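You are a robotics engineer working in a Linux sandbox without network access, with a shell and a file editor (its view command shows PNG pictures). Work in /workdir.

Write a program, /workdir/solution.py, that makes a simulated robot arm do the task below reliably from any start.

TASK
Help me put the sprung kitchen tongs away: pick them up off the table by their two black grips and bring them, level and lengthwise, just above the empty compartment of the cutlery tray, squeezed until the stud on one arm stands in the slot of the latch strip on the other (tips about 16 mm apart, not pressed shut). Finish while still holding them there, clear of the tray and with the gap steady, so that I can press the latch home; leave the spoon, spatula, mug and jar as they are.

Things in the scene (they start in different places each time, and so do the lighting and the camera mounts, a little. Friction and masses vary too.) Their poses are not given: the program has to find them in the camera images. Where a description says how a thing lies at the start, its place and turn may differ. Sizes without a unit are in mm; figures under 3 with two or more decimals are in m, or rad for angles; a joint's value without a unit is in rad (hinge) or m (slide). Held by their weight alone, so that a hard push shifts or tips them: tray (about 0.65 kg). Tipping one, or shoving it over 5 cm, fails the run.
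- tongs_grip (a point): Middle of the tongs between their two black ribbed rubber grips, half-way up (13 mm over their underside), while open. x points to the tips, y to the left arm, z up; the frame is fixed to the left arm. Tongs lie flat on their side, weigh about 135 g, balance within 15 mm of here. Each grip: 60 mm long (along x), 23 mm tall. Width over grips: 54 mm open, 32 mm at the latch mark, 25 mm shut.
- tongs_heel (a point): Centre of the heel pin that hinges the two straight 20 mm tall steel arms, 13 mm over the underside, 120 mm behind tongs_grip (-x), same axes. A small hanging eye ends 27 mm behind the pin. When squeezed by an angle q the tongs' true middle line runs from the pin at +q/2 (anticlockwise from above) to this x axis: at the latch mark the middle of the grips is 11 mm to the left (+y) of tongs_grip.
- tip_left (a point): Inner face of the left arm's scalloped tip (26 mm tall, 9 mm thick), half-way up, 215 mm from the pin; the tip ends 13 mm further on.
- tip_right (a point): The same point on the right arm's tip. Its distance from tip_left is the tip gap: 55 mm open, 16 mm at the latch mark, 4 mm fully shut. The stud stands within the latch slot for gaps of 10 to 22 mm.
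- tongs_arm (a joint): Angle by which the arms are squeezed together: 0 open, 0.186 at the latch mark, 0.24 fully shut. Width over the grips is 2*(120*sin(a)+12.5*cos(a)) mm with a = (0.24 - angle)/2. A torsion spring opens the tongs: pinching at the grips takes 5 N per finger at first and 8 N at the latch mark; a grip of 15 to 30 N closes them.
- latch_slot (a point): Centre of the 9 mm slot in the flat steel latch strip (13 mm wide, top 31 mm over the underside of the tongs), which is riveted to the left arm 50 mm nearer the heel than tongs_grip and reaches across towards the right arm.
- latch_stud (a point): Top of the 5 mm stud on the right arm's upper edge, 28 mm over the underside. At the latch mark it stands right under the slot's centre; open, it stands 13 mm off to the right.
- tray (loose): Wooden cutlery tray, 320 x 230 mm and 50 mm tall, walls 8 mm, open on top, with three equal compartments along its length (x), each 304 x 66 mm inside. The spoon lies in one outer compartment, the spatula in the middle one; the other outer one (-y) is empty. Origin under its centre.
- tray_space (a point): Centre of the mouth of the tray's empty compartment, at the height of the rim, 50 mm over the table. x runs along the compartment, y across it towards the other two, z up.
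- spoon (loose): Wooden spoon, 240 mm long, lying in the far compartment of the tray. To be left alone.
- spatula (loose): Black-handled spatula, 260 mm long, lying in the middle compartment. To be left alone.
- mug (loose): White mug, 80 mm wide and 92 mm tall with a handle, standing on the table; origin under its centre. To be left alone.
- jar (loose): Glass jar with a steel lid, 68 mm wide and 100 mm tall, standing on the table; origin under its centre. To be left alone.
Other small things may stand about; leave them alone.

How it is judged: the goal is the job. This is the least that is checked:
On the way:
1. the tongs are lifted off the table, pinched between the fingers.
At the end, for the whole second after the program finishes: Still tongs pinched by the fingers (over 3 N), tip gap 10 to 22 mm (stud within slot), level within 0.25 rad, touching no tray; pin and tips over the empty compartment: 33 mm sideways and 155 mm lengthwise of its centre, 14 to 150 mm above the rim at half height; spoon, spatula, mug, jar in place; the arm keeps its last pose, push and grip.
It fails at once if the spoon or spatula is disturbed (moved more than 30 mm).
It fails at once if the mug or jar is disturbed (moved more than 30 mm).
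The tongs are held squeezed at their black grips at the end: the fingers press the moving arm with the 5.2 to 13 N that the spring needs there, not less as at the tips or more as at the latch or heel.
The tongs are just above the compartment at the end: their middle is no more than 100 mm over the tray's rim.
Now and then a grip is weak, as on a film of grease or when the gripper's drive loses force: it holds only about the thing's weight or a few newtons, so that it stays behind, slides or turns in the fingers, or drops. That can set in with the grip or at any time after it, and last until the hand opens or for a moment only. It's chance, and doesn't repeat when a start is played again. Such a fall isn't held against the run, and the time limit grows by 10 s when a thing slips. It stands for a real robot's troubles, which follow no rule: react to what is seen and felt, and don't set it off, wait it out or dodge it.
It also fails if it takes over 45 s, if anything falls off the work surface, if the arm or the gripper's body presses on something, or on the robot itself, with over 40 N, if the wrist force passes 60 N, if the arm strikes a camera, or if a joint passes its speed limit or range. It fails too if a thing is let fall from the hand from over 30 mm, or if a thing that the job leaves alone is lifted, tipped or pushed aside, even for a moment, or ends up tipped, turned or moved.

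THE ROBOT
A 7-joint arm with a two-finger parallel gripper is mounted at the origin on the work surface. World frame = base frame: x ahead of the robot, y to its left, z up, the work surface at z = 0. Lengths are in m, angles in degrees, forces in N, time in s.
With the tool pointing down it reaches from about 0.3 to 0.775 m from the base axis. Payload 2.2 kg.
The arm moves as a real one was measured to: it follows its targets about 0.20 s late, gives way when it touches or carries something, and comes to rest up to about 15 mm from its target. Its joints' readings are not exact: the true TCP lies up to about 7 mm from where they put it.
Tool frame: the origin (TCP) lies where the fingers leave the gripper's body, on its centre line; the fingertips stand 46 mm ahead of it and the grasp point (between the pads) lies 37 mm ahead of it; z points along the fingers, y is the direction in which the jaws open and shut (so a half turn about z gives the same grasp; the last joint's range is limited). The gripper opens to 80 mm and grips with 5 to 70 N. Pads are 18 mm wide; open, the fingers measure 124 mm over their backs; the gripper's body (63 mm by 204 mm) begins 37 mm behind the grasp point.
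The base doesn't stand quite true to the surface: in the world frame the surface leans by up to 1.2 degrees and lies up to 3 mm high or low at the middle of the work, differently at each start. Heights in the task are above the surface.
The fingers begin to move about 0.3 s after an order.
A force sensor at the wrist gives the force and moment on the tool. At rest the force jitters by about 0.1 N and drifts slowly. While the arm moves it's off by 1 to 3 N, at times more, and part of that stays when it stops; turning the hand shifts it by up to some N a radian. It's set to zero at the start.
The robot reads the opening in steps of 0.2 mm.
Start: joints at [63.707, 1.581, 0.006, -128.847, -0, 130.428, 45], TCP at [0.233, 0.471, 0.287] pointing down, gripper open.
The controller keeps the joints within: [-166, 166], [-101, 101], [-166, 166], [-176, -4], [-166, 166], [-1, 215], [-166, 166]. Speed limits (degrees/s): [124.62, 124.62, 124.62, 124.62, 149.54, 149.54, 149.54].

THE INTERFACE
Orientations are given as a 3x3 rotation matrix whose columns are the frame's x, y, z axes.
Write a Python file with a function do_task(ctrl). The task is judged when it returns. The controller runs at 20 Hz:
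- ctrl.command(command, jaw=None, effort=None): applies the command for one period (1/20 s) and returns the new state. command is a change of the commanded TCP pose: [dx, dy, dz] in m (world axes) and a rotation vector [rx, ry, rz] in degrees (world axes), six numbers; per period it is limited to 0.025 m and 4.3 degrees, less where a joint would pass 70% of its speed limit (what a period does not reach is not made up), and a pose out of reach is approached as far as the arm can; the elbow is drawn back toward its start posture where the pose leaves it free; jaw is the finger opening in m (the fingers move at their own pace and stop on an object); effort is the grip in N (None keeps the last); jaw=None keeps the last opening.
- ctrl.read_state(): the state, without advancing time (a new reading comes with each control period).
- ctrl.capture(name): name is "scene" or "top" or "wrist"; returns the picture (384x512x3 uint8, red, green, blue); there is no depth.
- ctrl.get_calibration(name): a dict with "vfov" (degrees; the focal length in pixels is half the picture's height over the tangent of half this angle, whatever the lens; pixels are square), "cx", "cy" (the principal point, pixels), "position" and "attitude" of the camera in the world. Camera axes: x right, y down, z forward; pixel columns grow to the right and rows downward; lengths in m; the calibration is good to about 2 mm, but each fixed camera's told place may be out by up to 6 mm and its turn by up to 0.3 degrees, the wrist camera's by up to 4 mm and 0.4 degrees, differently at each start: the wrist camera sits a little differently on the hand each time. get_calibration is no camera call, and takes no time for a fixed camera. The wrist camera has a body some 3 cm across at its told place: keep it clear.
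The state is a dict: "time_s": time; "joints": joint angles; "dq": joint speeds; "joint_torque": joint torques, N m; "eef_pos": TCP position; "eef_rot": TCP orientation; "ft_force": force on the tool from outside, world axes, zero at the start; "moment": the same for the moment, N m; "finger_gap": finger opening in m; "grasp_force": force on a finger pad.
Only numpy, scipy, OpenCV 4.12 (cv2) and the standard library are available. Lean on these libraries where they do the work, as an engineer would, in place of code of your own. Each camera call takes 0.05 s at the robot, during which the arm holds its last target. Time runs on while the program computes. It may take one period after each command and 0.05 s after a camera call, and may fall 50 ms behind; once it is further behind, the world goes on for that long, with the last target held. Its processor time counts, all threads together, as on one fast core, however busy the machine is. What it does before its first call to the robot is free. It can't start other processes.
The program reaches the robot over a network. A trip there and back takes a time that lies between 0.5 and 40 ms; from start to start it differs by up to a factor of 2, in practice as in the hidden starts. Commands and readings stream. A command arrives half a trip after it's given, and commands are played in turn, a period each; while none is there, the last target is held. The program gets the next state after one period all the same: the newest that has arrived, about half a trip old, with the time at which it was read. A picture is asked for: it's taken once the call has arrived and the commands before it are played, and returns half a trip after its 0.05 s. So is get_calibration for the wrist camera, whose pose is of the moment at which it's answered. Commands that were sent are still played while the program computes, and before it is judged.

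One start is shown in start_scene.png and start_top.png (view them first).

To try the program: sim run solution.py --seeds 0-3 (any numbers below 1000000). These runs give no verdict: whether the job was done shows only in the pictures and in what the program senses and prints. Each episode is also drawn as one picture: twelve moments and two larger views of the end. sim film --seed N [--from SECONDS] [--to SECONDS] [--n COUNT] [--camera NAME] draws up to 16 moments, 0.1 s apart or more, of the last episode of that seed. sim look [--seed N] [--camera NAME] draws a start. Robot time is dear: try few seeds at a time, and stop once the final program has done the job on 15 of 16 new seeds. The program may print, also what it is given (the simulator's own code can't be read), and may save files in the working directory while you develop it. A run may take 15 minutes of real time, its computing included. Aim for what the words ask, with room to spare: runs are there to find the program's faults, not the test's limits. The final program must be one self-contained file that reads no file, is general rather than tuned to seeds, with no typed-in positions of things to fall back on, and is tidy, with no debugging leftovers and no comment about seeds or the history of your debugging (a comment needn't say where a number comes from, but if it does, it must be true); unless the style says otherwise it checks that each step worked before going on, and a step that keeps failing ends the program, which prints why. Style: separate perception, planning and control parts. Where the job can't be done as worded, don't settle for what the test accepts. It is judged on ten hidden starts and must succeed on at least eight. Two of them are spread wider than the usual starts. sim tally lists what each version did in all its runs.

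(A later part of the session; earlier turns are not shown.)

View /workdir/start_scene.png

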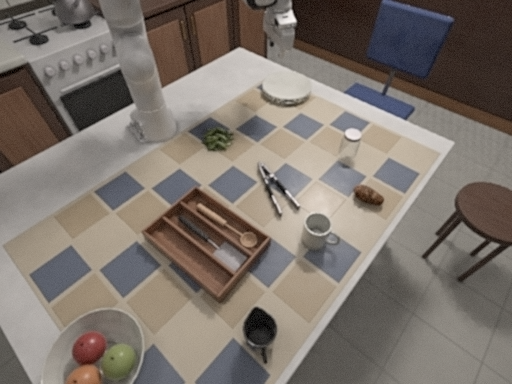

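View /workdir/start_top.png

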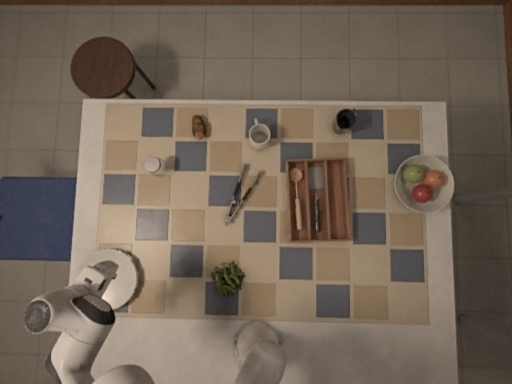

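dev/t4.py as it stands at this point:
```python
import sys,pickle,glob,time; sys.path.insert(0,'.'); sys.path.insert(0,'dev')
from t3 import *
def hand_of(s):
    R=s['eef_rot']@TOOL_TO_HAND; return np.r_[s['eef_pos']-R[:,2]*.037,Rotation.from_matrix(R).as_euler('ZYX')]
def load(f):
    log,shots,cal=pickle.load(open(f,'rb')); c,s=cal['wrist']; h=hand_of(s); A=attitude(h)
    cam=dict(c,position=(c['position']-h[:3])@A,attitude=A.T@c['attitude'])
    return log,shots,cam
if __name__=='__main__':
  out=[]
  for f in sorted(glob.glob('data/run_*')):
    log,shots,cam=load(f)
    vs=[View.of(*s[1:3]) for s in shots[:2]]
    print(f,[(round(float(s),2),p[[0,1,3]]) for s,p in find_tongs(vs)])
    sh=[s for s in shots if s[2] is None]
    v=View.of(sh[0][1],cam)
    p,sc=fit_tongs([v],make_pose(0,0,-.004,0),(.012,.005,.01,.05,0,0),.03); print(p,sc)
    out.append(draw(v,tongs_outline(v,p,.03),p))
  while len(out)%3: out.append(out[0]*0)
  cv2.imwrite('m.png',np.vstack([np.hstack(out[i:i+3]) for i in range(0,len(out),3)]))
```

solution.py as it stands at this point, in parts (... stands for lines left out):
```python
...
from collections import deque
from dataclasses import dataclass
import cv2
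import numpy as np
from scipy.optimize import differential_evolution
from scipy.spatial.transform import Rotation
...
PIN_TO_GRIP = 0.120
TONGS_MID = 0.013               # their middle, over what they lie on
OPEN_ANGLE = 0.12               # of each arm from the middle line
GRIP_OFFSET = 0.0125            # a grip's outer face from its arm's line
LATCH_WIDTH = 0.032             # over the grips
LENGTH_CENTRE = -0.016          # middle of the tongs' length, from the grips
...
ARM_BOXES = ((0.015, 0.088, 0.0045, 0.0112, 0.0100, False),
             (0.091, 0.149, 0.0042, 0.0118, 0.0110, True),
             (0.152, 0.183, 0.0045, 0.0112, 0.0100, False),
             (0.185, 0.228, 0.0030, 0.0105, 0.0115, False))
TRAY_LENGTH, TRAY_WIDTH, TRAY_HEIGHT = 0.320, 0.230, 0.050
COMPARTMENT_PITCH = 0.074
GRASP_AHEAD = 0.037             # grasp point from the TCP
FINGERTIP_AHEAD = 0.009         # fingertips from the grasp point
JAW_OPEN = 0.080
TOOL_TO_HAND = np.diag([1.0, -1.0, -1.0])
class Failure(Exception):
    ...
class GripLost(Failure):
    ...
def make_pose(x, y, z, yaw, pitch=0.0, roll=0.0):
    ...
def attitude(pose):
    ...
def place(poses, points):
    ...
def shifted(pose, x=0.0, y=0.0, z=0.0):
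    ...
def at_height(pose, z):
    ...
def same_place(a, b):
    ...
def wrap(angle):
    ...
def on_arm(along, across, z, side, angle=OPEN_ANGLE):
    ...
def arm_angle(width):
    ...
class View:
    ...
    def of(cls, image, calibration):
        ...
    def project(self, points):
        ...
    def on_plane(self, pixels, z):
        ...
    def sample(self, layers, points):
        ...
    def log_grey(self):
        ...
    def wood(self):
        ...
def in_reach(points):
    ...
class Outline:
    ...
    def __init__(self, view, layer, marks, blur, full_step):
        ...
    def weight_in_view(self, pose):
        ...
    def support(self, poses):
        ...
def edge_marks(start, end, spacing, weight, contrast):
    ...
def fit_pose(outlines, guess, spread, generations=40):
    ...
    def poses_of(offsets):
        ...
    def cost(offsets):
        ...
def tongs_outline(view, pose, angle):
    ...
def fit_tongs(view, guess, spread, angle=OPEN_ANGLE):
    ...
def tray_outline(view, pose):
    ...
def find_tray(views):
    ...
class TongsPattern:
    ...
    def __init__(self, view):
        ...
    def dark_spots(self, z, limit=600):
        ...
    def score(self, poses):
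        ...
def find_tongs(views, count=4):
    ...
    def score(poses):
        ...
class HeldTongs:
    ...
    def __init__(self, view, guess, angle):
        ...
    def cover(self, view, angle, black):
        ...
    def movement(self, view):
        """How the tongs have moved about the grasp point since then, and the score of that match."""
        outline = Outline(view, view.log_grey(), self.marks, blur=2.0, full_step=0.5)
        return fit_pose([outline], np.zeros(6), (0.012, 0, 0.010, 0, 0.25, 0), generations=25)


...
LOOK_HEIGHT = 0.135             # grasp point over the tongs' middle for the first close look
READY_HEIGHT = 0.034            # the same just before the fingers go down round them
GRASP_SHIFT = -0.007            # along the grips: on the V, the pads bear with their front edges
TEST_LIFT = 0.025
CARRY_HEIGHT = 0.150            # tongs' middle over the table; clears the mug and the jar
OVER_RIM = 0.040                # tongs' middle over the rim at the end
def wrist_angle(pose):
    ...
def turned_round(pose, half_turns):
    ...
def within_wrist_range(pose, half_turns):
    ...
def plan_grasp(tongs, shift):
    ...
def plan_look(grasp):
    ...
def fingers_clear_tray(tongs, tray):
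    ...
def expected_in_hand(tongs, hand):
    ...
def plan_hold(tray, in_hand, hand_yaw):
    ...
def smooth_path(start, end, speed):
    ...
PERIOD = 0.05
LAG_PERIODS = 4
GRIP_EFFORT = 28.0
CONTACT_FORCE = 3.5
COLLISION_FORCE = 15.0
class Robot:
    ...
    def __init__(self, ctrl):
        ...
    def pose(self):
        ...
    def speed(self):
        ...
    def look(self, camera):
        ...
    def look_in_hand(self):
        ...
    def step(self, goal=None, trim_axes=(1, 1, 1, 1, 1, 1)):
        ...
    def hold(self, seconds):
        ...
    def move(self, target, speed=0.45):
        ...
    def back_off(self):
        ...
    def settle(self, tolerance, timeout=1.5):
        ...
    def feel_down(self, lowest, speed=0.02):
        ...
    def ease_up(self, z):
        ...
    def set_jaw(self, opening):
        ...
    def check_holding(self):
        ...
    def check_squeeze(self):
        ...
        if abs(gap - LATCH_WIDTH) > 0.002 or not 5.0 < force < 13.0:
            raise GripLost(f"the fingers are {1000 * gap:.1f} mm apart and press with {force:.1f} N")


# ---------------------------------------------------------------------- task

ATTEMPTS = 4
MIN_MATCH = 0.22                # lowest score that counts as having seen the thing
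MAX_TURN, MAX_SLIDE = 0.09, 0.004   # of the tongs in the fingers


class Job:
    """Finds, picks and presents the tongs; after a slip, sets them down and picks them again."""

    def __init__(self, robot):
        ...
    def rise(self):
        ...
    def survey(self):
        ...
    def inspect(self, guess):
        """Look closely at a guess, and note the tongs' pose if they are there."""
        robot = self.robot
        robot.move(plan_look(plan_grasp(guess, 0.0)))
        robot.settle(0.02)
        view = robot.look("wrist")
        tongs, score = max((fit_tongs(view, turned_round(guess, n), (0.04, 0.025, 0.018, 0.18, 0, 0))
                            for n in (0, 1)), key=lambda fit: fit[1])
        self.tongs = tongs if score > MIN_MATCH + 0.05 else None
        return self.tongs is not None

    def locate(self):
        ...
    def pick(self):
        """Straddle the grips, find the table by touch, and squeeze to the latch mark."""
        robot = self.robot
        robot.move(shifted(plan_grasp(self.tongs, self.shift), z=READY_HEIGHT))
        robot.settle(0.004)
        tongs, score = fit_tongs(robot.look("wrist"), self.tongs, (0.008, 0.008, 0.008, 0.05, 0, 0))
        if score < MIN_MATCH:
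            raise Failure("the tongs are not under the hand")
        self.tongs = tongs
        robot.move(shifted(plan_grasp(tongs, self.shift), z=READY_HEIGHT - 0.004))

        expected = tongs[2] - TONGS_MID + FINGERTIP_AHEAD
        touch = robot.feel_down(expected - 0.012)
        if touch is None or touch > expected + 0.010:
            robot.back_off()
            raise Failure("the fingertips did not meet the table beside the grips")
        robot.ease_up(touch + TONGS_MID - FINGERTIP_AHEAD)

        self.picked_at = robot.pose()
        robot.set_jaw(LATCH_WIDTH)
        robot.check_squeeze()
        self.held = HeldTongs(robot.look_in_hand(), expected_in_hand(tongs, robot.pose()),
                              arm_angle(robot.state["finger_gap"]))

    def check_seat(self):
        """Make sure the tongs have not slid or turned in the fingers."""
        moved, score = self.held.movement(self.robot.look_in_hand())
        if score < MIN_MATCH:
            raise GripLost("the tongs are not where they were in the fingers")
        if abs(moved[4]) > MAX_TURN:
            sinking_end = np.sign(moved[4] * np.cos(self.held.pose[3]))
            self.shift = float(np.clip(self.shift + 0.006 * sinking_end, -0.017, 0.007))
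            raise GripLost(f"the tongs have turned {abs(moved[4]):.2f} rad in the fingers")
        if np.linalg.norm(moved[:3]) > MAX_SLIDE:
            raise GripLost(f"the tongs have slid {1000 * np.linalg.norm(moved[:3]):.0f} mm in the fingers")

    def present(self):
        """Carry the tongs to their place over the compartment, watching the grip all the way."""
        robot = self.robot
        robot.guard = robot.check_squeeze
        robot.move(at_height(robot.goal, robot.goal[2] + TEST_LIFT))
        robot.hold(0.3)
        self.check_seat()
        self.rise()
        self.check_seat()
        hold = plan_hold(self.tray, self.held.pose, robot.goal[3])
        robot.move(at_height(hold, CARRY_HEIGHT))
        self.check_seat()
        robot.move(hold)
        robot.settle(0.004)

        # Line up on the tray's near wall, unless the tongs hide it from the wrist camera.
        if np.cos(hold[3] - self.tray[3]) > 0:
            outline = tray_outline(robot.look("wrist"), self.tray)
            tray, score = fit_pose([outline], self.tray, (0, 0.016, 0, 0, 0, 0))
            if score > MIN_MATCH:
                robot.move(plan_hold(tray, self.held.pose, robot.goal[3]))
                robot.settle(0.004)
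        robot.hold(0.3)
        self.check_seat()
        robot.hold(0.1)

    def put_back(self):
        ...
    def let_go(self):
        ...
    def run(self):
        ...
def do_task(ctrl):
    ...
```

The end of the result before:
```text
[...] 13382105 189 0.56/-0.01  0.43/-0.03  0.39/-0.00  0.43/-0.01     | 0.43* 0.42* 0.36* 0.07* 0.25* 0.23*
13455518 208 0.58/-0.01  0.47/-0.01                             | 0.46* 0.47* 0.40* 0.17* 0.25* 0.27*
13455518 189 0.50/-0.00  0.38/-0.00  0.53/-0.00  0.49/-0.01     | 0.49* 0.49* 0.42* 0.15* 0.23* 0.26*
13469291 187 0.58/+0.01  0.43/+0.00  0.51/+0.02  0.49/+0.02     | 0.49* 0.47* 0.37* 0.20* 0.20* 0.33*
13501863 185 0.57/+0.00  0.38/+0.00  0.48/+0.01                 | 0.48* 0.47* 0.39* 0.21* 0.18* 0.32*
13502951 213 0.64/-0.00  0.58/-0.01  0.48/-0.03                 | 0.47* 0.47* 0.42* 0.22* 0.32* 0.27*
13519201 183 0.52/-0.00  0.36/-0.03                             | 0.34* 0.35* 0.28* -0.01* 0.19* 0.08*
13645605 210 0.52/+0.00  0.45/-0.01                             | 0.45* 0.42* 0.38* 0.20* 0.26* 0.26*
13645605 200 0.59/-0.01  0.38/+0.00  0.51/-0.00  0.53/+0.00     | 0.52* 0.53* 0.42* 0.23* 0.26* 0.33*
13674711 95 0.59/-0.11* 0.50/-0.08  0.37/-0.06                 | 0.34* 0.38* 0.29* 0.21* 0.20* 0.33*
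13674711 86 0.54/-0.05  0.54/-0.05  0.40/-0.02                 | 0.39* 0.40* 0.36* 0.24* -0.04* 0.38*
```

```bash
cd /workdir; python3 - <<'E'
s=open('solution.py').read()
s=s.replace("self.marks, blur=2.0, full_step=0.5)","self.marks, blur=2.0, full_step=0.25)")
s=s.replace('''MIN_MATCH = 0.22                # lowest score that counts as having seen the thing
MAX_TURN, MAX_SLIDE = 0.09, 0.004   # of the tongs in the fingers''','''MIN_MATCH = 0.25                # lowest score that counts as having found a thing's outline
MIN_HELD_MATCH = 0.15           # the same for the held tongs, on which the light keeps changing
MAX_TURN = 0.10                 # of the tongs in the fingers
MAX_SLIDE = 0.004''')
s=s.replace("score > MIN_MATCH + 0.05","score > MIN_MATCH").replace('''        if score < MIN_MATCH:
            raise GripLost''','''        if score < MIN_HELD_MATCH:
            raise GripLost''')
open('solution.py','w').write(s)
E
cat > dev/t6.py <<'E'
import sys; sys.path.insert(0,'dev')
from t4 import *
for f in sorted(glob.glob('data/run_*'))[2:]:
    log,shots,cam=load(f)
    vs=[View.of(s[1],cam) for s in shots if s[2] is None][1:3]
    r=[]
    for a in np.arange(.012,.05,.003):
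        g=make_pose(-.034 if '13674711' in f else -.002,0,-.004,0)
        p,sc=fit_pose([tongs_outline(v,g,a) for v in vs],g,(.006,.005,.008,.05,0,0)); r.append((sc,a,p))
    sc,a,p=max(r,key=lambda x:x[0]); print(f,'tip gap %.1f'%(4+430*np.sin(a)),p,round(sc,2))
E
OMP_NUM_THREADS=1 python3 dev/t6.py; cat solution.py
```

```text
data/run_13379466.pkl tip gap 16.9 [-0.0019  0.0002 -0.0078  0.0098  0.      0.    ] 0.52
data/run_13379491.pkl tip gap 16.9 [-0.0024  0.0005 -0.0027  0.0132  0.      0.    ] 0.45
data/run_13380900.pkl tip gap 16.9 [-0.0023  0.0017 -0.0105  0.009   0.      0.    ] 0.36
data/run_13382105.pkl tip gap 19.5 [-0.0021  0.0006 -0.0057 -0.0118  0.      0.    ] 0.42
data/run_13455518.pkl tip gap 19.5 [-0.      0.0026 -0.0039  0.0187  0.      0.    ] 0.44
data/run_13469291.pkl tip gap 19.5 [-0.0027  0.0034 -0.006   0.0231  0.      0.    ] 0.41
data/run_13501863.pkl tip gap 19.5 [-0.003   0.0033 -0.0061  0.0214  0.      0.    ] 0.41
data/run_13502951.pkl tip gap 15.6 [-0.0008  0.0001 -0.0039  0.012   0.      0.    ] 0.32
data/run_13519201.pkl tip gap 15.6 [-0.0013  0.0016 -0.001  -0.0031  0.      0.    ] 0.36
data/run_13645605.pkl tip gap 20.8 [-0.0009  0.0004 -0.0065  0.0169  0.      0.    ] 0.44
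data/run_13674711.pkl tip gap 16.9 [-0.0356 -0.0015 -0.0022  0.0456  0.      0.    ] 0.32
"""Pick the sprung tongs up by their grips and hold them, squeezed to the latch
mark, level and lengthwise just above the empty compartment of the cutlery tray.

Parts: geometry, perception, planning, control, and the task that joins them.
Units are m, rad, N and s. A pose is (x, y, z, yaw, pitch, roll). The hand's pose
is that of the grasp point, with x along the tool's x and z back up the fingers,
so a hand that holds the tongs squarely has the same pose as they have.
"""
from collections import deque
from dataclasses import dataclass

import cv2
import numpy as np
from scipy.optimize import differential_evolution
from scipy.spatial.transform import Rotation

cv2.setNumThreads(1)

# ------------------------------------------------------------------ geometry

PIN_TO_GRIP = 0.120
TONGS_MID = 0.013               # their middle, over what they lie on
OPEN_ANGLE = 0.12               # of each arm from the middle line
GRIP_OFFSET = 0.0125            # a grip's outer face from its arm's line
LATCH_WIDTH = 0.032             # over the grips
LENGTH_CENTRE = -0.016          # middle of the tongs' length, from the grips
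# Each arm as a row of boxes: from, to (along the arm, from the pin), inner and
# outer face (across it), half height, and whether the box is black.
ARM_BOXES = ((0.015, 0.088, 0.0045, 0.0112, 0.0100, False),
             (0.091, 0.149, 0.0042, 0.0118, 0.0110, True),
             (0.152, 0.183, 0.0045, 0.0112, 0.0100, False),
             (0.185, 0.228, 0.0030, 0.0105, 0.0115, False))

TRAY_LENGTH, TRAY_WIDTH, TRAY_HEIGHT = 0.320, 0.230, 0.050
COMPARTMENT_PITCH = 0.074

GRASP_AHEAD = 0.037             # grasp point from the TCP
FINGERTIP_AHEAD = 0.009         # fingertips from the grasp point
JAW_OPEN = 0.080
TOOL_TO_HAND = np.diag([1.0, -1.0, -1.0])


class Failure(Exception):
    """A step did not work."""


class GripLost(Failure):
    """The tongs are no longer held as they were picked up."""


def make_pose(x, y, z, yaw, pitch=0.0, roll=0.0):
    return np.array([x, y, z, yaw, pitch, roll], float)


def attitude(pose):
    """Rotation matrix of one pose, or of each of several."""
    return Rotation.from_euler("ZYX", pose[..., 3:]).as_matrix()


def place(poses, points):
    """Points (n, 3) given in the frame of each pose, in the poses' own frame."""
    return points @ np.swapaxes(attitude(poses), -1, -2) + poses[..., None, :3]


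def shifted(pose, x=0.0, y=0.0, z=0.0):
    """The pose moved along its own axes."""
    return np.r_[pose[:3] + attitude(pose) @ (x, y, z), pose[3:]]


def at_height(pose, z):
    return make_pose(pose[0], pose[1], z, pose[3])


def same_place(a, b):
    return np.hypot(*(a - b)[:2]) < 0.03


def wrap(angle):
    return (angle + np.pi) % (2 * np.pi) - np.pi


def on_arm(along, across, z, side, angle=OPEN_ANGLE):
    """Points on the left (side 1) or right (side -1) arm, in the tongs' frame."""
    along, across, z = np.broadcast_arrays(along, across, z)
    c, s = np.cos(angle), np.sin(angle)
    return np.stack([along * c - across * s - PIN_TO_GRIP,
                     side * (along * s + across * c), z], -1)


def arm_angle(width):
    """Each arm's angle from the middle line at this width over the grips."""
    return float(np.clip((width / 2 - GRIP_OFFSET) / PIN_TO_GRIP, 0.0, OPEN_ANGLE))


# ---------------------------------------------------------------- perception

@dataclass
class View:
    """A picture and the pinhole camera that took it."""
    image: np.ndarray
    focal: float
    centre: np.ndarray
    position: np.ndarray
    axes: np.ndarray

    @classmethod
    def of(cls, image, calibration):
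        focal = image.shape[0] / 2 / np.tan(np.radians(calibration["vfov"]) / 2)
        return cls(image.astype(np.float32), focal,
                   np.array([calibration["cx"], calibration["cy"]]),
                   np.array(calibration["position"]), np.array(calibration["attitude"]))

    def project(self, points):
        local = (points - self.position) @ self.axes
        return local[..., :2] / np.maximum(local[..., 2:], 1e-3) * self.focal + self.centre

    def on_plane(self, pixels, z):
        flat = (pixels - self.centre) / self.focal
        rays = np.concatenate([flat, np.ones_like(flat[..., :1])], -1) @ self.axes.T
        return self.position + rays * (z - self.position[2]) / np.minimum(rays[..., 2:], -1e-3)

    def sample(self, layers, points):
        """Values of an image-sized array at points (m, n, 3); zero outside the picture."""
        return cv2.remap(layers, self.project(points).astype(np.float32), None, cv2.INTER_LINEAR)

    def log_grey(self):
        return np.log(self.image.mean(2) + 10)

    def wood(self):
        """0 to 1: how much each pixel has the tray's reddish colour."""
        smooth = cv2.GaussianBlur(self.image, (0, 0), 0.8) + 4
        redness = np.log(smooth[..., 0] / smooth[..., 1])
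        cloth = np.percentile(redness, 30)
        return np.clip((redness - cloth - 0.13) / 0.10, 0, 1).astype(np.float32)


def in_reach(points):
    radius = np.hypot(points[..., 0], points[..., 1])
    return (radius > 0.22) & (radius < 0.88) & (points[..., 0] > 0.1)


class Outline:
    """Scores poses by how well a model's edges lie on the edges of one picture.

    Each row of `marks` is a point on an edge, the edge's direction, a weight and
    a contrast. Edges run anticlockwise round the thing as the camera sees it.
    Contrast is 1 where the outside is the brighter side, -1 where it is the
    darker and 0 where it may be either.
    """

    def __init__(self, view, layer, marks, blur, full_step):
        self.view, self.full_step = view, full_step
        slopes = []
        for sigma in (blur, 3 * blur):
            smooth = cv2.GaussianBlur(layer, (0, 0), sigma) * np.float32(sigma * np.sqrt(2 * np.pi))
            slopes += [cv2.Sobel(smooth, cv2.CV_32F, *d, scale=1 / 8) for d in ((1, 0), (0, 1))]
        self.slopes = cv2.merge(slopes)
        self.points, self.tangents = marks[:, :3], marks[:, 3:6]
        self.weights, self.contrast = marks[:, 6], marks[:, 7]

    def weight_in_view(self, pose):
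        pixels = self.view.project(place(pose, self.points))
        size = self.view.image.shape[1::-1]
        return self.weights[((pixels > 0) & (pixels < size)).all(1)].sum()

    def support(self, poses):
        pixels = self.view.project(place(poses, self.points))
        along = self.view.project(place(poses, self.points + 1e-3 * self.tangents)) - pixels
        along /= np.linalg.norm(along, axis=-1, keepdims=True) + 1e-9
        slopes = cv2.remap(self.slopes, pixels.astype(np.float32), None, cv2.INTER_LINEAR)
        du, dv = slopes[..., 0::2], slopes[..., 1::2]
        across = np.tanh((dv * along[..., :1] - du * along[..., 1:]) / self.full_step)
        astray = np.tanh((du * along[..., :1] + dv * along[..., 1:]) / self.full_step)
        contrast = self.contrast[:, None]
        match = np.where(contrast == 0, np.abs(across), contrast * across) - 0.5 * np.abs(astray)
        return match.mean(-1) @ self.weights


def edge_marks(start, end, spacing, weight, contrast):
    """Outline marks along one straight edge."""
    length = np.linalg.norm(end - start)
    count = max(3, int(length / spacing))
    points = start + np.outer((np.arange(count) + 0.5) / count, end - start)
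    return np.c_[points, np.tile(np.r_[(end - start) / length, weight, contrast], (count, 1))]


def fit_pose(outlines, guess, spread, generations=40):
    """Best pose within +-spread of the guess (x, y along its heading), and its score (at most 1)."""
    spread = np.asarray(spread, float)
    free = np.flatnonzero(spread)
    heading = attitude(at_height(guess, 0.0))

    def poses_of(offsets):
        steps = np.zeros((offsets.shape[1], 6))
        steps[:, free] = offsets.T
        steps[:, :3] = steps[:, :3] @ heading.T
        return guess + steps

    def cost(offsets):
        poses = poses_of(offsets)
        return -sum(outline.support(poses) for outline in outlines)

    best = differential_evolution(
        cost, [(-s, s) for s in spread[free]], x0=np.zeros(len(free)), popsize=16,
        maxiter=generations, tol=0.002, recombination=0.9, polish=False,
        vectorized=True, updating="deferred", rng=0)
    pose = poses_of(best.x[:, None])[0]
    in_view = sum(max(o.weight_in_view(pose), o.weight_in_view(guess)) for o in outlines)
    return pose, -best.fun / max(in_view, 1.0)


def tongs_outline(view, pose, angle):
    """The tongs' edges as this view sees them near this pose."""
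    eye = (view.position - pose[:3]) @ attitude(pose)
    marks = []
    for side in (1, -1):
        eye_across = side * eye[1] * np.cos(angle) - (eye[0] + PIN_TO_GRIP) * np.sin(angle)
        for start, end, inner, outer, half, black in ARM_BOXES:
            inner_z = -half if eye_across < inner else half
            outer_z = -half if eye_across > outer else half
            sides = [((start, inner, inner_z), (end, inner, inner_z), 1.0),
                     ((end, outer, outer_z), (start, outer, outer_z), 1.0)]
            if not black:   # the steel's upper face stands out from a side face in view
                sides += [((start, across, half), (end, across, half), 0.5)
                          for across, z in ((inner, inner_z), (outer, outer_z)) if z < 0]
            if black or start == ARM_BOXES[-1][0]:
                sides += [((end, inner + 0.001, half), (end, outer - 0.001, half), 3.0),
                          ((start, outer - 0.001, half), (start, inner + 0.001, half), 3.0)]
            for a, b, weight in sides:
                ends = [on_arm(*a, side, angle), on_arm(*b, side, angle)][::side]
                marks.append(edge_marks(*ends, 0.005, weight, int(black)))
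    blur = max(0.6, 0.0005 * view.focal / np.linalg.norm(eye))
    return Outline(view, view.log_grey(), np.vstack(marks), blur, full_step=0.5)


def fit_tongs(view, guess, spread, angle=OPEN_ANGLE):
    return fit_pose([tongs_outline(view, guess, angle)], guess, spread)


def tray_outline(view, pose):
    """The silhouette of the tray's box as this view sees it near this pose."""
    corners = np.array([(x * TRAY_LENGTH / 2, y * TRAY_WIDTH / 2, z * TRAY_HEIGHT)
                        for x in (-1, 1) for y in (-1, 1) for z in (0, 1)])
    eye = (view.position - pose[:3]) @ attitude(pose)
    shadow = (corners - eye)[:, :2] / (eye[2] - corners[:, 2:])
    hull = corners[cv2.convexHull(shadow.astype(np.float32), returnPoints=False).ravel()]
    marks = [edge_marks(a, b, 0.008, 1.0, -1) for a, b in zip(hull, np.roll(hull, -1, 0))]
    per_metre = view.focal / eye[2]
    glint = np.ones((2 * int(0.006 * per_metre) + 1,) * 2, np.uint8)
    wood = cv2.morphologyEx(view.wood(), cv2.MORPH_CLOSE, glint)
    return Outline(view, wood, np.vstack(marks), max(1.0, 0.001 * per_metre), full_step=0.7)


def find_tray(views):
    """The tray's pose, turned so that its empty compartment is on its -y side."""
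    top = views[0]
    height, width = top.image.shape[:2]
    plane = top.on_plane(np.dstack(np.meshgrid(np.arange(width), np.arange(height))), TRAY_HEIGHT)
    mask = ((top.wood() > 0.5) & in_reach(plane)).astype(np.uint8)
    mask = cv2.morphologyEx(mask, cv2.MORPH_OPEN, np.ones((2, 2), np.uint8))
    contours, _ = cv2.findContours(mask, cv2.RETR_EXTERNAL, cv2.CHAIN_APPROX_NONE)
    if not contours:
        raise Failure("nothing of the tray's colour is in sight")
    rim = top.on_plane(max(contours, key=cv2.contourArea)[:, 0], TRAY_HEIGHT)
    (x, y), (a, b), turn = cv2.minAreaRect(rim[:, :2].astype(np.float32))
    guess = make_pose(x, y, 0.0, np.radians(turn) + (np.pi / 2 if b > a else 0.0))
    tray, score = fit_pose([tray_outline(v, guess) for v in views], guess,
                           (0.03, 0.03, 0, 0.12, 0, 0), generations=25)
    if score < 0.3:
        raise Failure(f"the tray's outline does not match the pictures (score {score:.2f})")

    # A utensil shows as a streak down the middle of its compartment.
    grey = top.log_grey()
    lane = np.array([(x, y, 0.02) for x in np.linspace(-0.12, 0.12, 40)
                     for y in np.linspace(-0.018, 0.018, 13)])
    streak = []
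    for side in (-1, 1):
        points = place(tray, lane + (0, side * COMPARTMENT_PITCH, 0)).reshape(40, 13, 3)
        values = top.sample(grey, points)
        streak.append(np.abs(2 * values[:, 3:-3] - values[:, :-6] - values[:, 6:]).mean())
    tray[3] = wrap(tray[3] + (np.pi if streak[0] > streak[1] else 0.0))
    return tray


class TongsPattern:
    """Scores poses in a distant view: two black bars on a V of steel, with clear table round it."""

    def __init__(self, view):
        self.view = view
        colour = np.log(cv2.GaussianBlur(view.image, (0, 0), 0.6) + 8)
        disc = cv2.getStructuringElement(cv2.MORPH_ELLIPSE, (9, 9))
        self.dark = cv2.morphologyEx(colour.mean(2), cv2.MORPH_BLACKHAT, disc)
        surround = np.log(cv2.medianBlur(view.image.astype(np.uint8), 15).astype(np.float32) + 8)
        change = colour - surround
        unlike = np.abs(change).mean(2) + 2 * np.abs(change[..., 0] - change[..., 2])
        self.layers = cv2.merge([self.dark, np.minimum(unlike, 0.5)])
        grip = np.linspace(0.095, 0.145, 6)
        steel = np.r_[np.linspace(0.01, 0.08, 4), np.linspace(0.16, 0.22, 4)]
        parts = [on_arm(along, across, 0.005, side)
                 for along, across in ((grip, 0.008), (steel, 0.008), (np.linspace(0, 0.22, 6), 0.032))
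                 for side in (1, -1)]
        parts.append(on_arm(np.linspace(0.14, 0.22, 5), 0.0, 0.005, 1, angle=0.0))
        self.points = np.vstack(parts)
        self.splits = np.cumsum([len(part) for part in parts])[:-1]

    def dark_spots(self, z, limit=600):
        peaks = (self.dark > 0.35) & (self.dark >= cv2.dilate(self.dark, np.ones((2, 2))))
        points = self.view.on_plane(np.argwhere(peaks)[:, ::-1], z)
        reachable = in_reach(points)
        return points[reachable][np.argsort(-self.dark[peaks][reachable])[:limit]]

    def score(self, poses):
< truncated lines 324-430 >

def within_wrist_range(pose, half_turns):
    """The first of the pose's turned versions that the last joint can reach."""
    versions = (turned_round(pose, n) for n in half_turns)
    return next(p for p in versions if abs(wrist_angle(p)) < np.radians(150))


def plan_grasp(tongs, shift):
    """Hand across the grips, with its camera on the tips' side if the wrist allows."""
    return within_wrist_range(shifted(tongs, x=shift), (0, -2, 2, -1, 1))


def plan_look(grasp):
    return shifted(at_height(grasp, grasp[2] + LOOK_HEIGHT), x=0.020)


def fingers_clear_tray(tongs, tray):
    """Whether both fingers could go down beside the grips of these tongs outside the tray."""
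    fingers = place(tongs, np.array([(0.0, y, 0.0) for y in (-0.045, 0.045)]))
    local = np.abs((fingers - tray[:3]) @ attitude(tray))
    return not ((local[:, 0] < TRAY_LENGTH / 2) & (local[:, 1] < TRAY_WIDTH / 2)).any()


def expected_in_hand(tongs, hand):
    """The tongs' pose in the hand's frame once the fingers have centred them."""
    ahead, _, up = (tongs - hand)[:3] @ attitude(hand)
    return make_pose(ahead, 0.0, up, wrap(tongs[3] - hand[3]))


def plan_hold(tray, in_hand, hand_yaw):
    """Hand pose that centres the held tongs over the empty compartment, with the least turning."""
    space = shifted(tray, y=-COMPARTMENT_PITCH, z=TRAY_HEIGHT + OVER_RIM)
    space[3] -= wrap(2 * in_hand[3]) / 2
    nearest_first = sorted(range(-2, 3), key=lambda n: abs(space[3] + n * np.pi - hand_yaw))
    hand = within_wrist_range(space, nearest_first)
    return shifted(hand, *-shifted(in_hand, x=LENGTH_CENTRE)[:3])


def smooth_path(start, end, speed):
    """Minimum-jerk poses, one per period, for a given peak speed."""
    distance = np.linalg.norm((end - start)[:3])
    turn = np.abs(end - start)[3:].max()
    duration = max(1.875 * distance / speed, 1.875 * turn / np.radians(65),
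                   np.sqrt(5.8 * distance / 0.8), 0.2)
    u = np.linspace(0, 1, int(np.ceil(duration / PERIOD)) + 1)[1:, None]
    return start + (end - start) * u ** 3 * (10 - 15 * u + 6 * u ** 2)


# ------------------------------------------------------------------- control

PERIOD = 0.05
LAG_PERIODS = 4
GRIP_EFFORT = 28.0
CONTACT_FORCE = 3.5
COLLISION_FORCE = 15.0


class Robot:
    """Hand motion with the arm's friction error trimmed out, the jaws and the cameras."""

    def __init__(self, ctrl):
        self.ctrl = ctrl
        self.state = ctrl.read_state()
        self.goal = np.zeros(6)
        self.goal = self.pose()
        self.home = self.goal.copy()
        self.sent = self.goal.copy()
        self.trim = np.zeros(6)
        self.goals = deque([self.goal] * (LAG_PERIODS + 3), maxlen=LAG_PERIODS + 3)
        self.poses = deque([self.goal] * 3, maxlen=3)
        self.jaw = JAW_OPEN
        self.guard = None       # called after every period; raises to stop the motion
        camera = ctrl.get_calibration("wrist")
        axes = attitude(self.goal)
        self.camera_in_hand = dict(camera, position=(camera["position"] - self.goal[:3]) @ axes,
                                   attitude=axes.T @ camera["attitude"])

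    def pose(self):
        axes = np.array(self.state["eef_rot"]) @ TOOL_TO_HAND
        angles = Rotation.from_matrix(axes).as_euler("ZYX")
        angles[0] = self.goal[3] + wrap(angles[0] - self.goal[3])
        return np.r_[self.state["eef_pos"] - GRASP_AHEAD * axes[:, 2], angles]

    def speed(self):
        return np.linalg.norm((self.poses[-1] - self.poses[0])[:3]) / (2 * PERIOD)

    def look(self, camera):
        image = self.ctrl.capture(camera)
        return View.of(image, self.ctrl.get_calibration(camera))

    def look_in_hand(self):
        return View.of(self.ctrl.capture("wrist"), self.camera_in_hand)

    def step(self, goal=None, trim_axes=(1, 1, 1, 1, 1, 1)):
        """One period. While the goal moves slowly, the error left by friction is integrated away."""
        if goal is not None:
            self.goal = goal
        self.goals.append(self.goal)
        travel = np.abs(np.diff(self.goals, axis=0)).max(0)
        if travel[:3].max() < 0.003 and travel[3:].max() < 0.01:
            error = self.goals[-1 - LAG_PERIODS] - self.pose()
            limit = (0.025, 0.025, 0.025, 0.08, 0.08, 0.08)
            self.trim = np.clip(self.trim + 0.13 * error * trim_axes, np.negative(limit), limit)
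        target = self.goal + self.trim
        move = shifted(target, z=GRASP_AHEAD)[:3] - shifted(self.sent, z=GRASP_AHEAD)[:3]
        turn = Rotation.from_matrix(attitude(target) @ attitude(self.sent).T).as_rotvec(degrees=True)
        self.sent = target
        self.state = self.ctrl.command(np.r_[move, turn], jaw=self.jaw, effort=GRIP_EFFORT)
        self.poses.append(self.pose())
        if self.guard:
            self.guard()

    def hold(self, seconds):
        for _ in range(round(seconds / PERIOD)):
            self.step(trim_axes=0)

    def move(self, target, speed=0.45):
        for pose in smooth_path(self.goal, target, speed):
            self.step(pose)
            if np.linalg.norm(self.state["ft_force"]) > COLLISION_FORCE:
                self.back_off()
                raise Failure("the hand ran into something")

    def back_off(self):
        """Give up the present goal for one just above where the hand is."""
        target = self.pose() + (0, 0, 0.015, 0, 0, 0)
        self.trim[2] = max(self.trim[2], 0.0)
        for pose in np.linspace(self.goal, target, 6)[1:]:
            self.step(pose, trim_axes=0)

    def settle(self, tolerance, timeout=1.5):
        """Wait until the hand is nearly still and near its goal."""
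        for count in range(round(timeout / PERIOD)):
            self.step()
            error = np.abs(self.goal - self.pose())
            near = error[:3].max() < tolerance and error[3:].max() < 6 * tolerance
            if count >= LAG_PERIODS and near and self.speed() < 0.012:
                return
        if error[:3].max() > tolerance + 0.006:
            raise Failure(f"the arm stays {1000 * error[:3].max():.0f} mm from its goal")

    def feel_down(self, lowest, speed=0.02):
        """Lower the hand slowly; the height at which it meets something, or None."""
        rest = self.state["ft_force"][2]
        while self.pose()[2] > lowest:
            if self.goal[2] < lowest - 0.03:
                raise Failure("the arm does not follow its goal down")
            self.step(self.goal - (0, 0, speed * PERIOD, 0, 0, 0), trim_axes=(1, 1, 0, 1, 1, 1))
            if self.state["ft_force"][2] - rest > CONTACT_FORCE:
                return self.pose()[2]
        return None

    def ease_up(self, z):
        """Rise a few millimetres to z: take up the friction's slack, and stop as the hand comes free."""
        start = self.pose()[2]
        self.trim[2] += self.goal[2] - z
        self.goal = np.r_[self.goal[:2], z, self.goal[3:]]
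        for _ in range(30):
            if self.pose()[2] > start + 0.0004:
                break
            self.trim[:2] *= 0.8
            self.trim[2] += 0.002 if self.trim[2] < 0 else 0.001
            self.step(trim_axes=0)
        self.hold(0.2)

    def set_jaw(self, opening):
        """Move the fingers and wait until they have stopped."""
        self.jaw = opening
        self.hold(0.4)
        for _ in range(20):
            before = self.state["finger_gap"]
            self.hold(0.1)
            if abs(self.state["finger_gap"] - before) < 0.0003:
                break

    def check_holding(self):
        if self.state["grasp_force"] < 0.3 and self.state["finger_gap"] < LATCH_WIDTH + 0.002:
            raise GripLost("the tongs are out of the hand")

    def check_squeeze(self):
        gap, force = self.state["finger_gap"], self.state["grasp_force"]
        if abs(gap - LATCH_WIDTH) > 0.002 or not 5.0 < force < 13.0:
            raise GripLost(f"the fingers are {1000 * gap:.1f} mm apart and press with {force:.1f} N")


# ---------------------------------------------------------------------- task

ATTEMPTS = 4
MIN_MATCH = 0.25                # lowest score that counts as having found a thing's outline
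MIN_HELD_MATCH = 0.15           # the same for the held tongs, on which the light keeps changing
MAX_TURN = 0.10                 # of the tongs in the fingers
MAX_SLIDE = 0.004


class Job:
    """Finds, picks and presents the tongs; after a slip, sets them down and picks them again."""

    def __init__(self, robot):
        self.robot = robot
        self.tray = None
        self.tongs = None       # where they were last seen lying, while they may still be there
        self.picked_at = None   # hand pose at the last squeeze
        self.held = None
        self.shift = GRASP_SHIFT

    def rise(self):
        goal = self.robot.goal
        if goal[2] < CARRY_HEIGHT:
            self.robot.move(at_height(goal, CARRY_HEIGHT))

    def survey(self):
        """Find the tray and the likely tongs in the fixed cameras, with the arm out of their way."""
        robot = self.robot
        if not np.allclose(robot.goal, robot.home):
            robot.move(robot.home, speed=0.35)
        views = [robot.look("top"), robot.look("scene")]
        self.tray = find_tray(views)
        return [pose for pose in find_tongs(views) if fingers_clear_tray(pose, self.tray)]

    def inspect(self, guess):
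        """Look closely at a guess, and note the tongs' pose if they are there."""
        robot = self.robot
        robot.move(plan_look(plan_grasp(guess, 0.0)))
        robot.settle(0.02)
        view = robot.look("wrist")
        tongs, score = max((fit_tongs(view, turned_round(guess, n), (0.04, 0.025, 0.018, 0.18, 0, 0))
                            for n in (0, 1)), key=lambda fit: fit[1])
        self.tongs = tongs if score > MIN_MATCH else None
        return self.tongs is not None

    def locate(self):
        if self.tongs is not None and self.inspect(self.tongs):
            return
        if not any(self.inspect(guess) for guess in self.survey()):
            raise Failure("the tongs are not lying flat on the table, clear of the tray")

    def pick(self):
        """Straddle the grips, find the table by touch, and squeeze to the latch mark."""
        robot = self.robot
        robot.move(shifted(plan_grasp(self.tongs, self.shift), z=READY_HEIGHT))
        robot.settle(0.004)
        tongs, score = fit_tongs(robot.look("wrist"), self.tongs, (0.008, 0.008, 0.008, 0.05, 0, 0))
        if score < MIN_MATCH:
            raise Failure("the tongs are not under the hand")
        self.tongs = tongs
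        robot.move(shifted(plan_grasp(tongs, self.shift), z=READY_HEIGHT - 0.004))

        expected = tongs[2] - TONGS_MID + FINGERTIP_AHEAD
        touch = robot.feel_down(expected - 0.012)
        if touch is None or touch > expected + 0.010:
            robot.back_off()
            raise Failure("the fingertips did not meet the table beside the grips")
        robot.ease_up(touch + TONGS_MID - FINGERTIP_AHEAD)

        self.picked_at = robot.pose()
        robot.set_jaw(LATCH_WIDTH)
        robot.check_squeeze()
        self.held = HeldTongs(robot.look_in_hand(), expected_in_hand(tongs, robot.pose()),
                              arm_angle(robot.state["finger_gap"]))

    def check_seat(self):
        """Make sure the tongs have not slid or turned in the fingers."""
        moved, score = self.held.movement(self.robot.look_in_hand())
        if score < MIN_HELD_MATCH:
            raise GripLost("the tongs are not where they were in the fingers")
        if abs(moved[4]) > MAX_TURN:
            sinking_end = np.sign(moved[4] * np.cos(self.held.pose[3]))
            self.shift = float(np.clip(self.shift + 0.006 * sinking_end, -0.017, 0.007))
            raise GripLost(f"the tongs have turned {abs(moved[4]):.2f} rad in the fingers")
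        if np.linalg.norm(moved[:3]) > MAX_SLIDE:
            raise GripLost(f"the tongs have slid {1000 * np.linalg.norm(moved[:3]):.0f} mm in the fingers")

    def present(self):
        """Carry the tongs to their place over the compartment, watching the grip all the way."""
        robot = self.robot
        robot.guard = robot.check_squeeze
        robot.move(at_height(robot.goal, robot.goal[2] + TEST_LIFT))
        robot.hold(0.3)
        self.check_seat()
        self.rise()
        self.check_seat()
        hold = plan_hold(self.tray, self.held.pose, robot.goal[3])
        robot.move(at_height(hold, CARRY_HEIGHT))
        self.check_seat()
        robot.move(hold)
        robot.settle(0.004)

        # Line up on the tray's near wall, unless the tongs hide it from the wrist camera.
        if np.cos(hold[3] - self.tray[3]) > 0:
            outline = tray_outline(robot.look("wrist"), self.tray)
            tray, score = fit_pose([outline], self.tray, (0, 0.016, 0, 0, 0, 0))
            if score > MIN_MATCH:
                robot.move(plan_hold(tray, self.held.pose, robot.goal[3]))
                robot.settle(0.004)
        robot.hold(0.3)
        self.check_seat()
        robot.hold(0.1)

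    def put_back(self):
        """Clamp the slipping tongs shut and set them down where they lay."""
        robot = self.robot
        robot.guard = robot.check_holding
        robot.jaw = 0.0
        if not same_place(robot.goal, self.picked_at):
            self.rise()
            robot.move(at_height(self.picked_at, CARRY_HEIGHT))
        if robot.goal[2] > self.picked_at[2] + 0.020:
            robot.move(at_height(self.picked_at, self.picked_at[2] + 0.020), speed=0.2)
            robot.hold(0.3)
        robot.feel_down(self.picked_at[2] + 0.002)

    def let_go(self):
        """Leave the hand open, empty and clear of the table."""
        robot = self.robot
        robot.guard = None
        robot.hold(0.1)
        if robot.jaw < JAW_OPEN:
            try:
                robot.check_holding()
                self.put_back()
            except GripLost as loss:
                print(f"At {robot.state['time_s']:.1f} s {loss}.")
                if not same_place(robot.goal, self.picked_at):
                    self.tongs = None
            robot.guard = None
            robot.set_jaw(JAW_OPEN)
        self.rise()

    def run(self):
        robot = self.robot
        for attempt in range(1, ATTEMPTS + 1):
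            try:
                self.locate()
                self.pick()
                self.present()
            except Failure as failure:
                print(f"Attempt {attempt} failed at {robot.state['time_s']:.1f} s: {failure}.")
                self.let_go()
            else:
                print(f"Holding the tongs over the empty compartment, "
                      f"{1000 * robot.state['finger_gap']:.1f} mm wide at the grips, "
                      f"with {robot.state['grasp_force']:.1f} N.")
                return
        raise Failure(f"{ATTEMPTS} attempts failed")


def do_task(ctrl):
    try:
        Job(Robot(ctrl)).run()
    except Failure as failure:
        print(f"Stopped: {failure}.")
```

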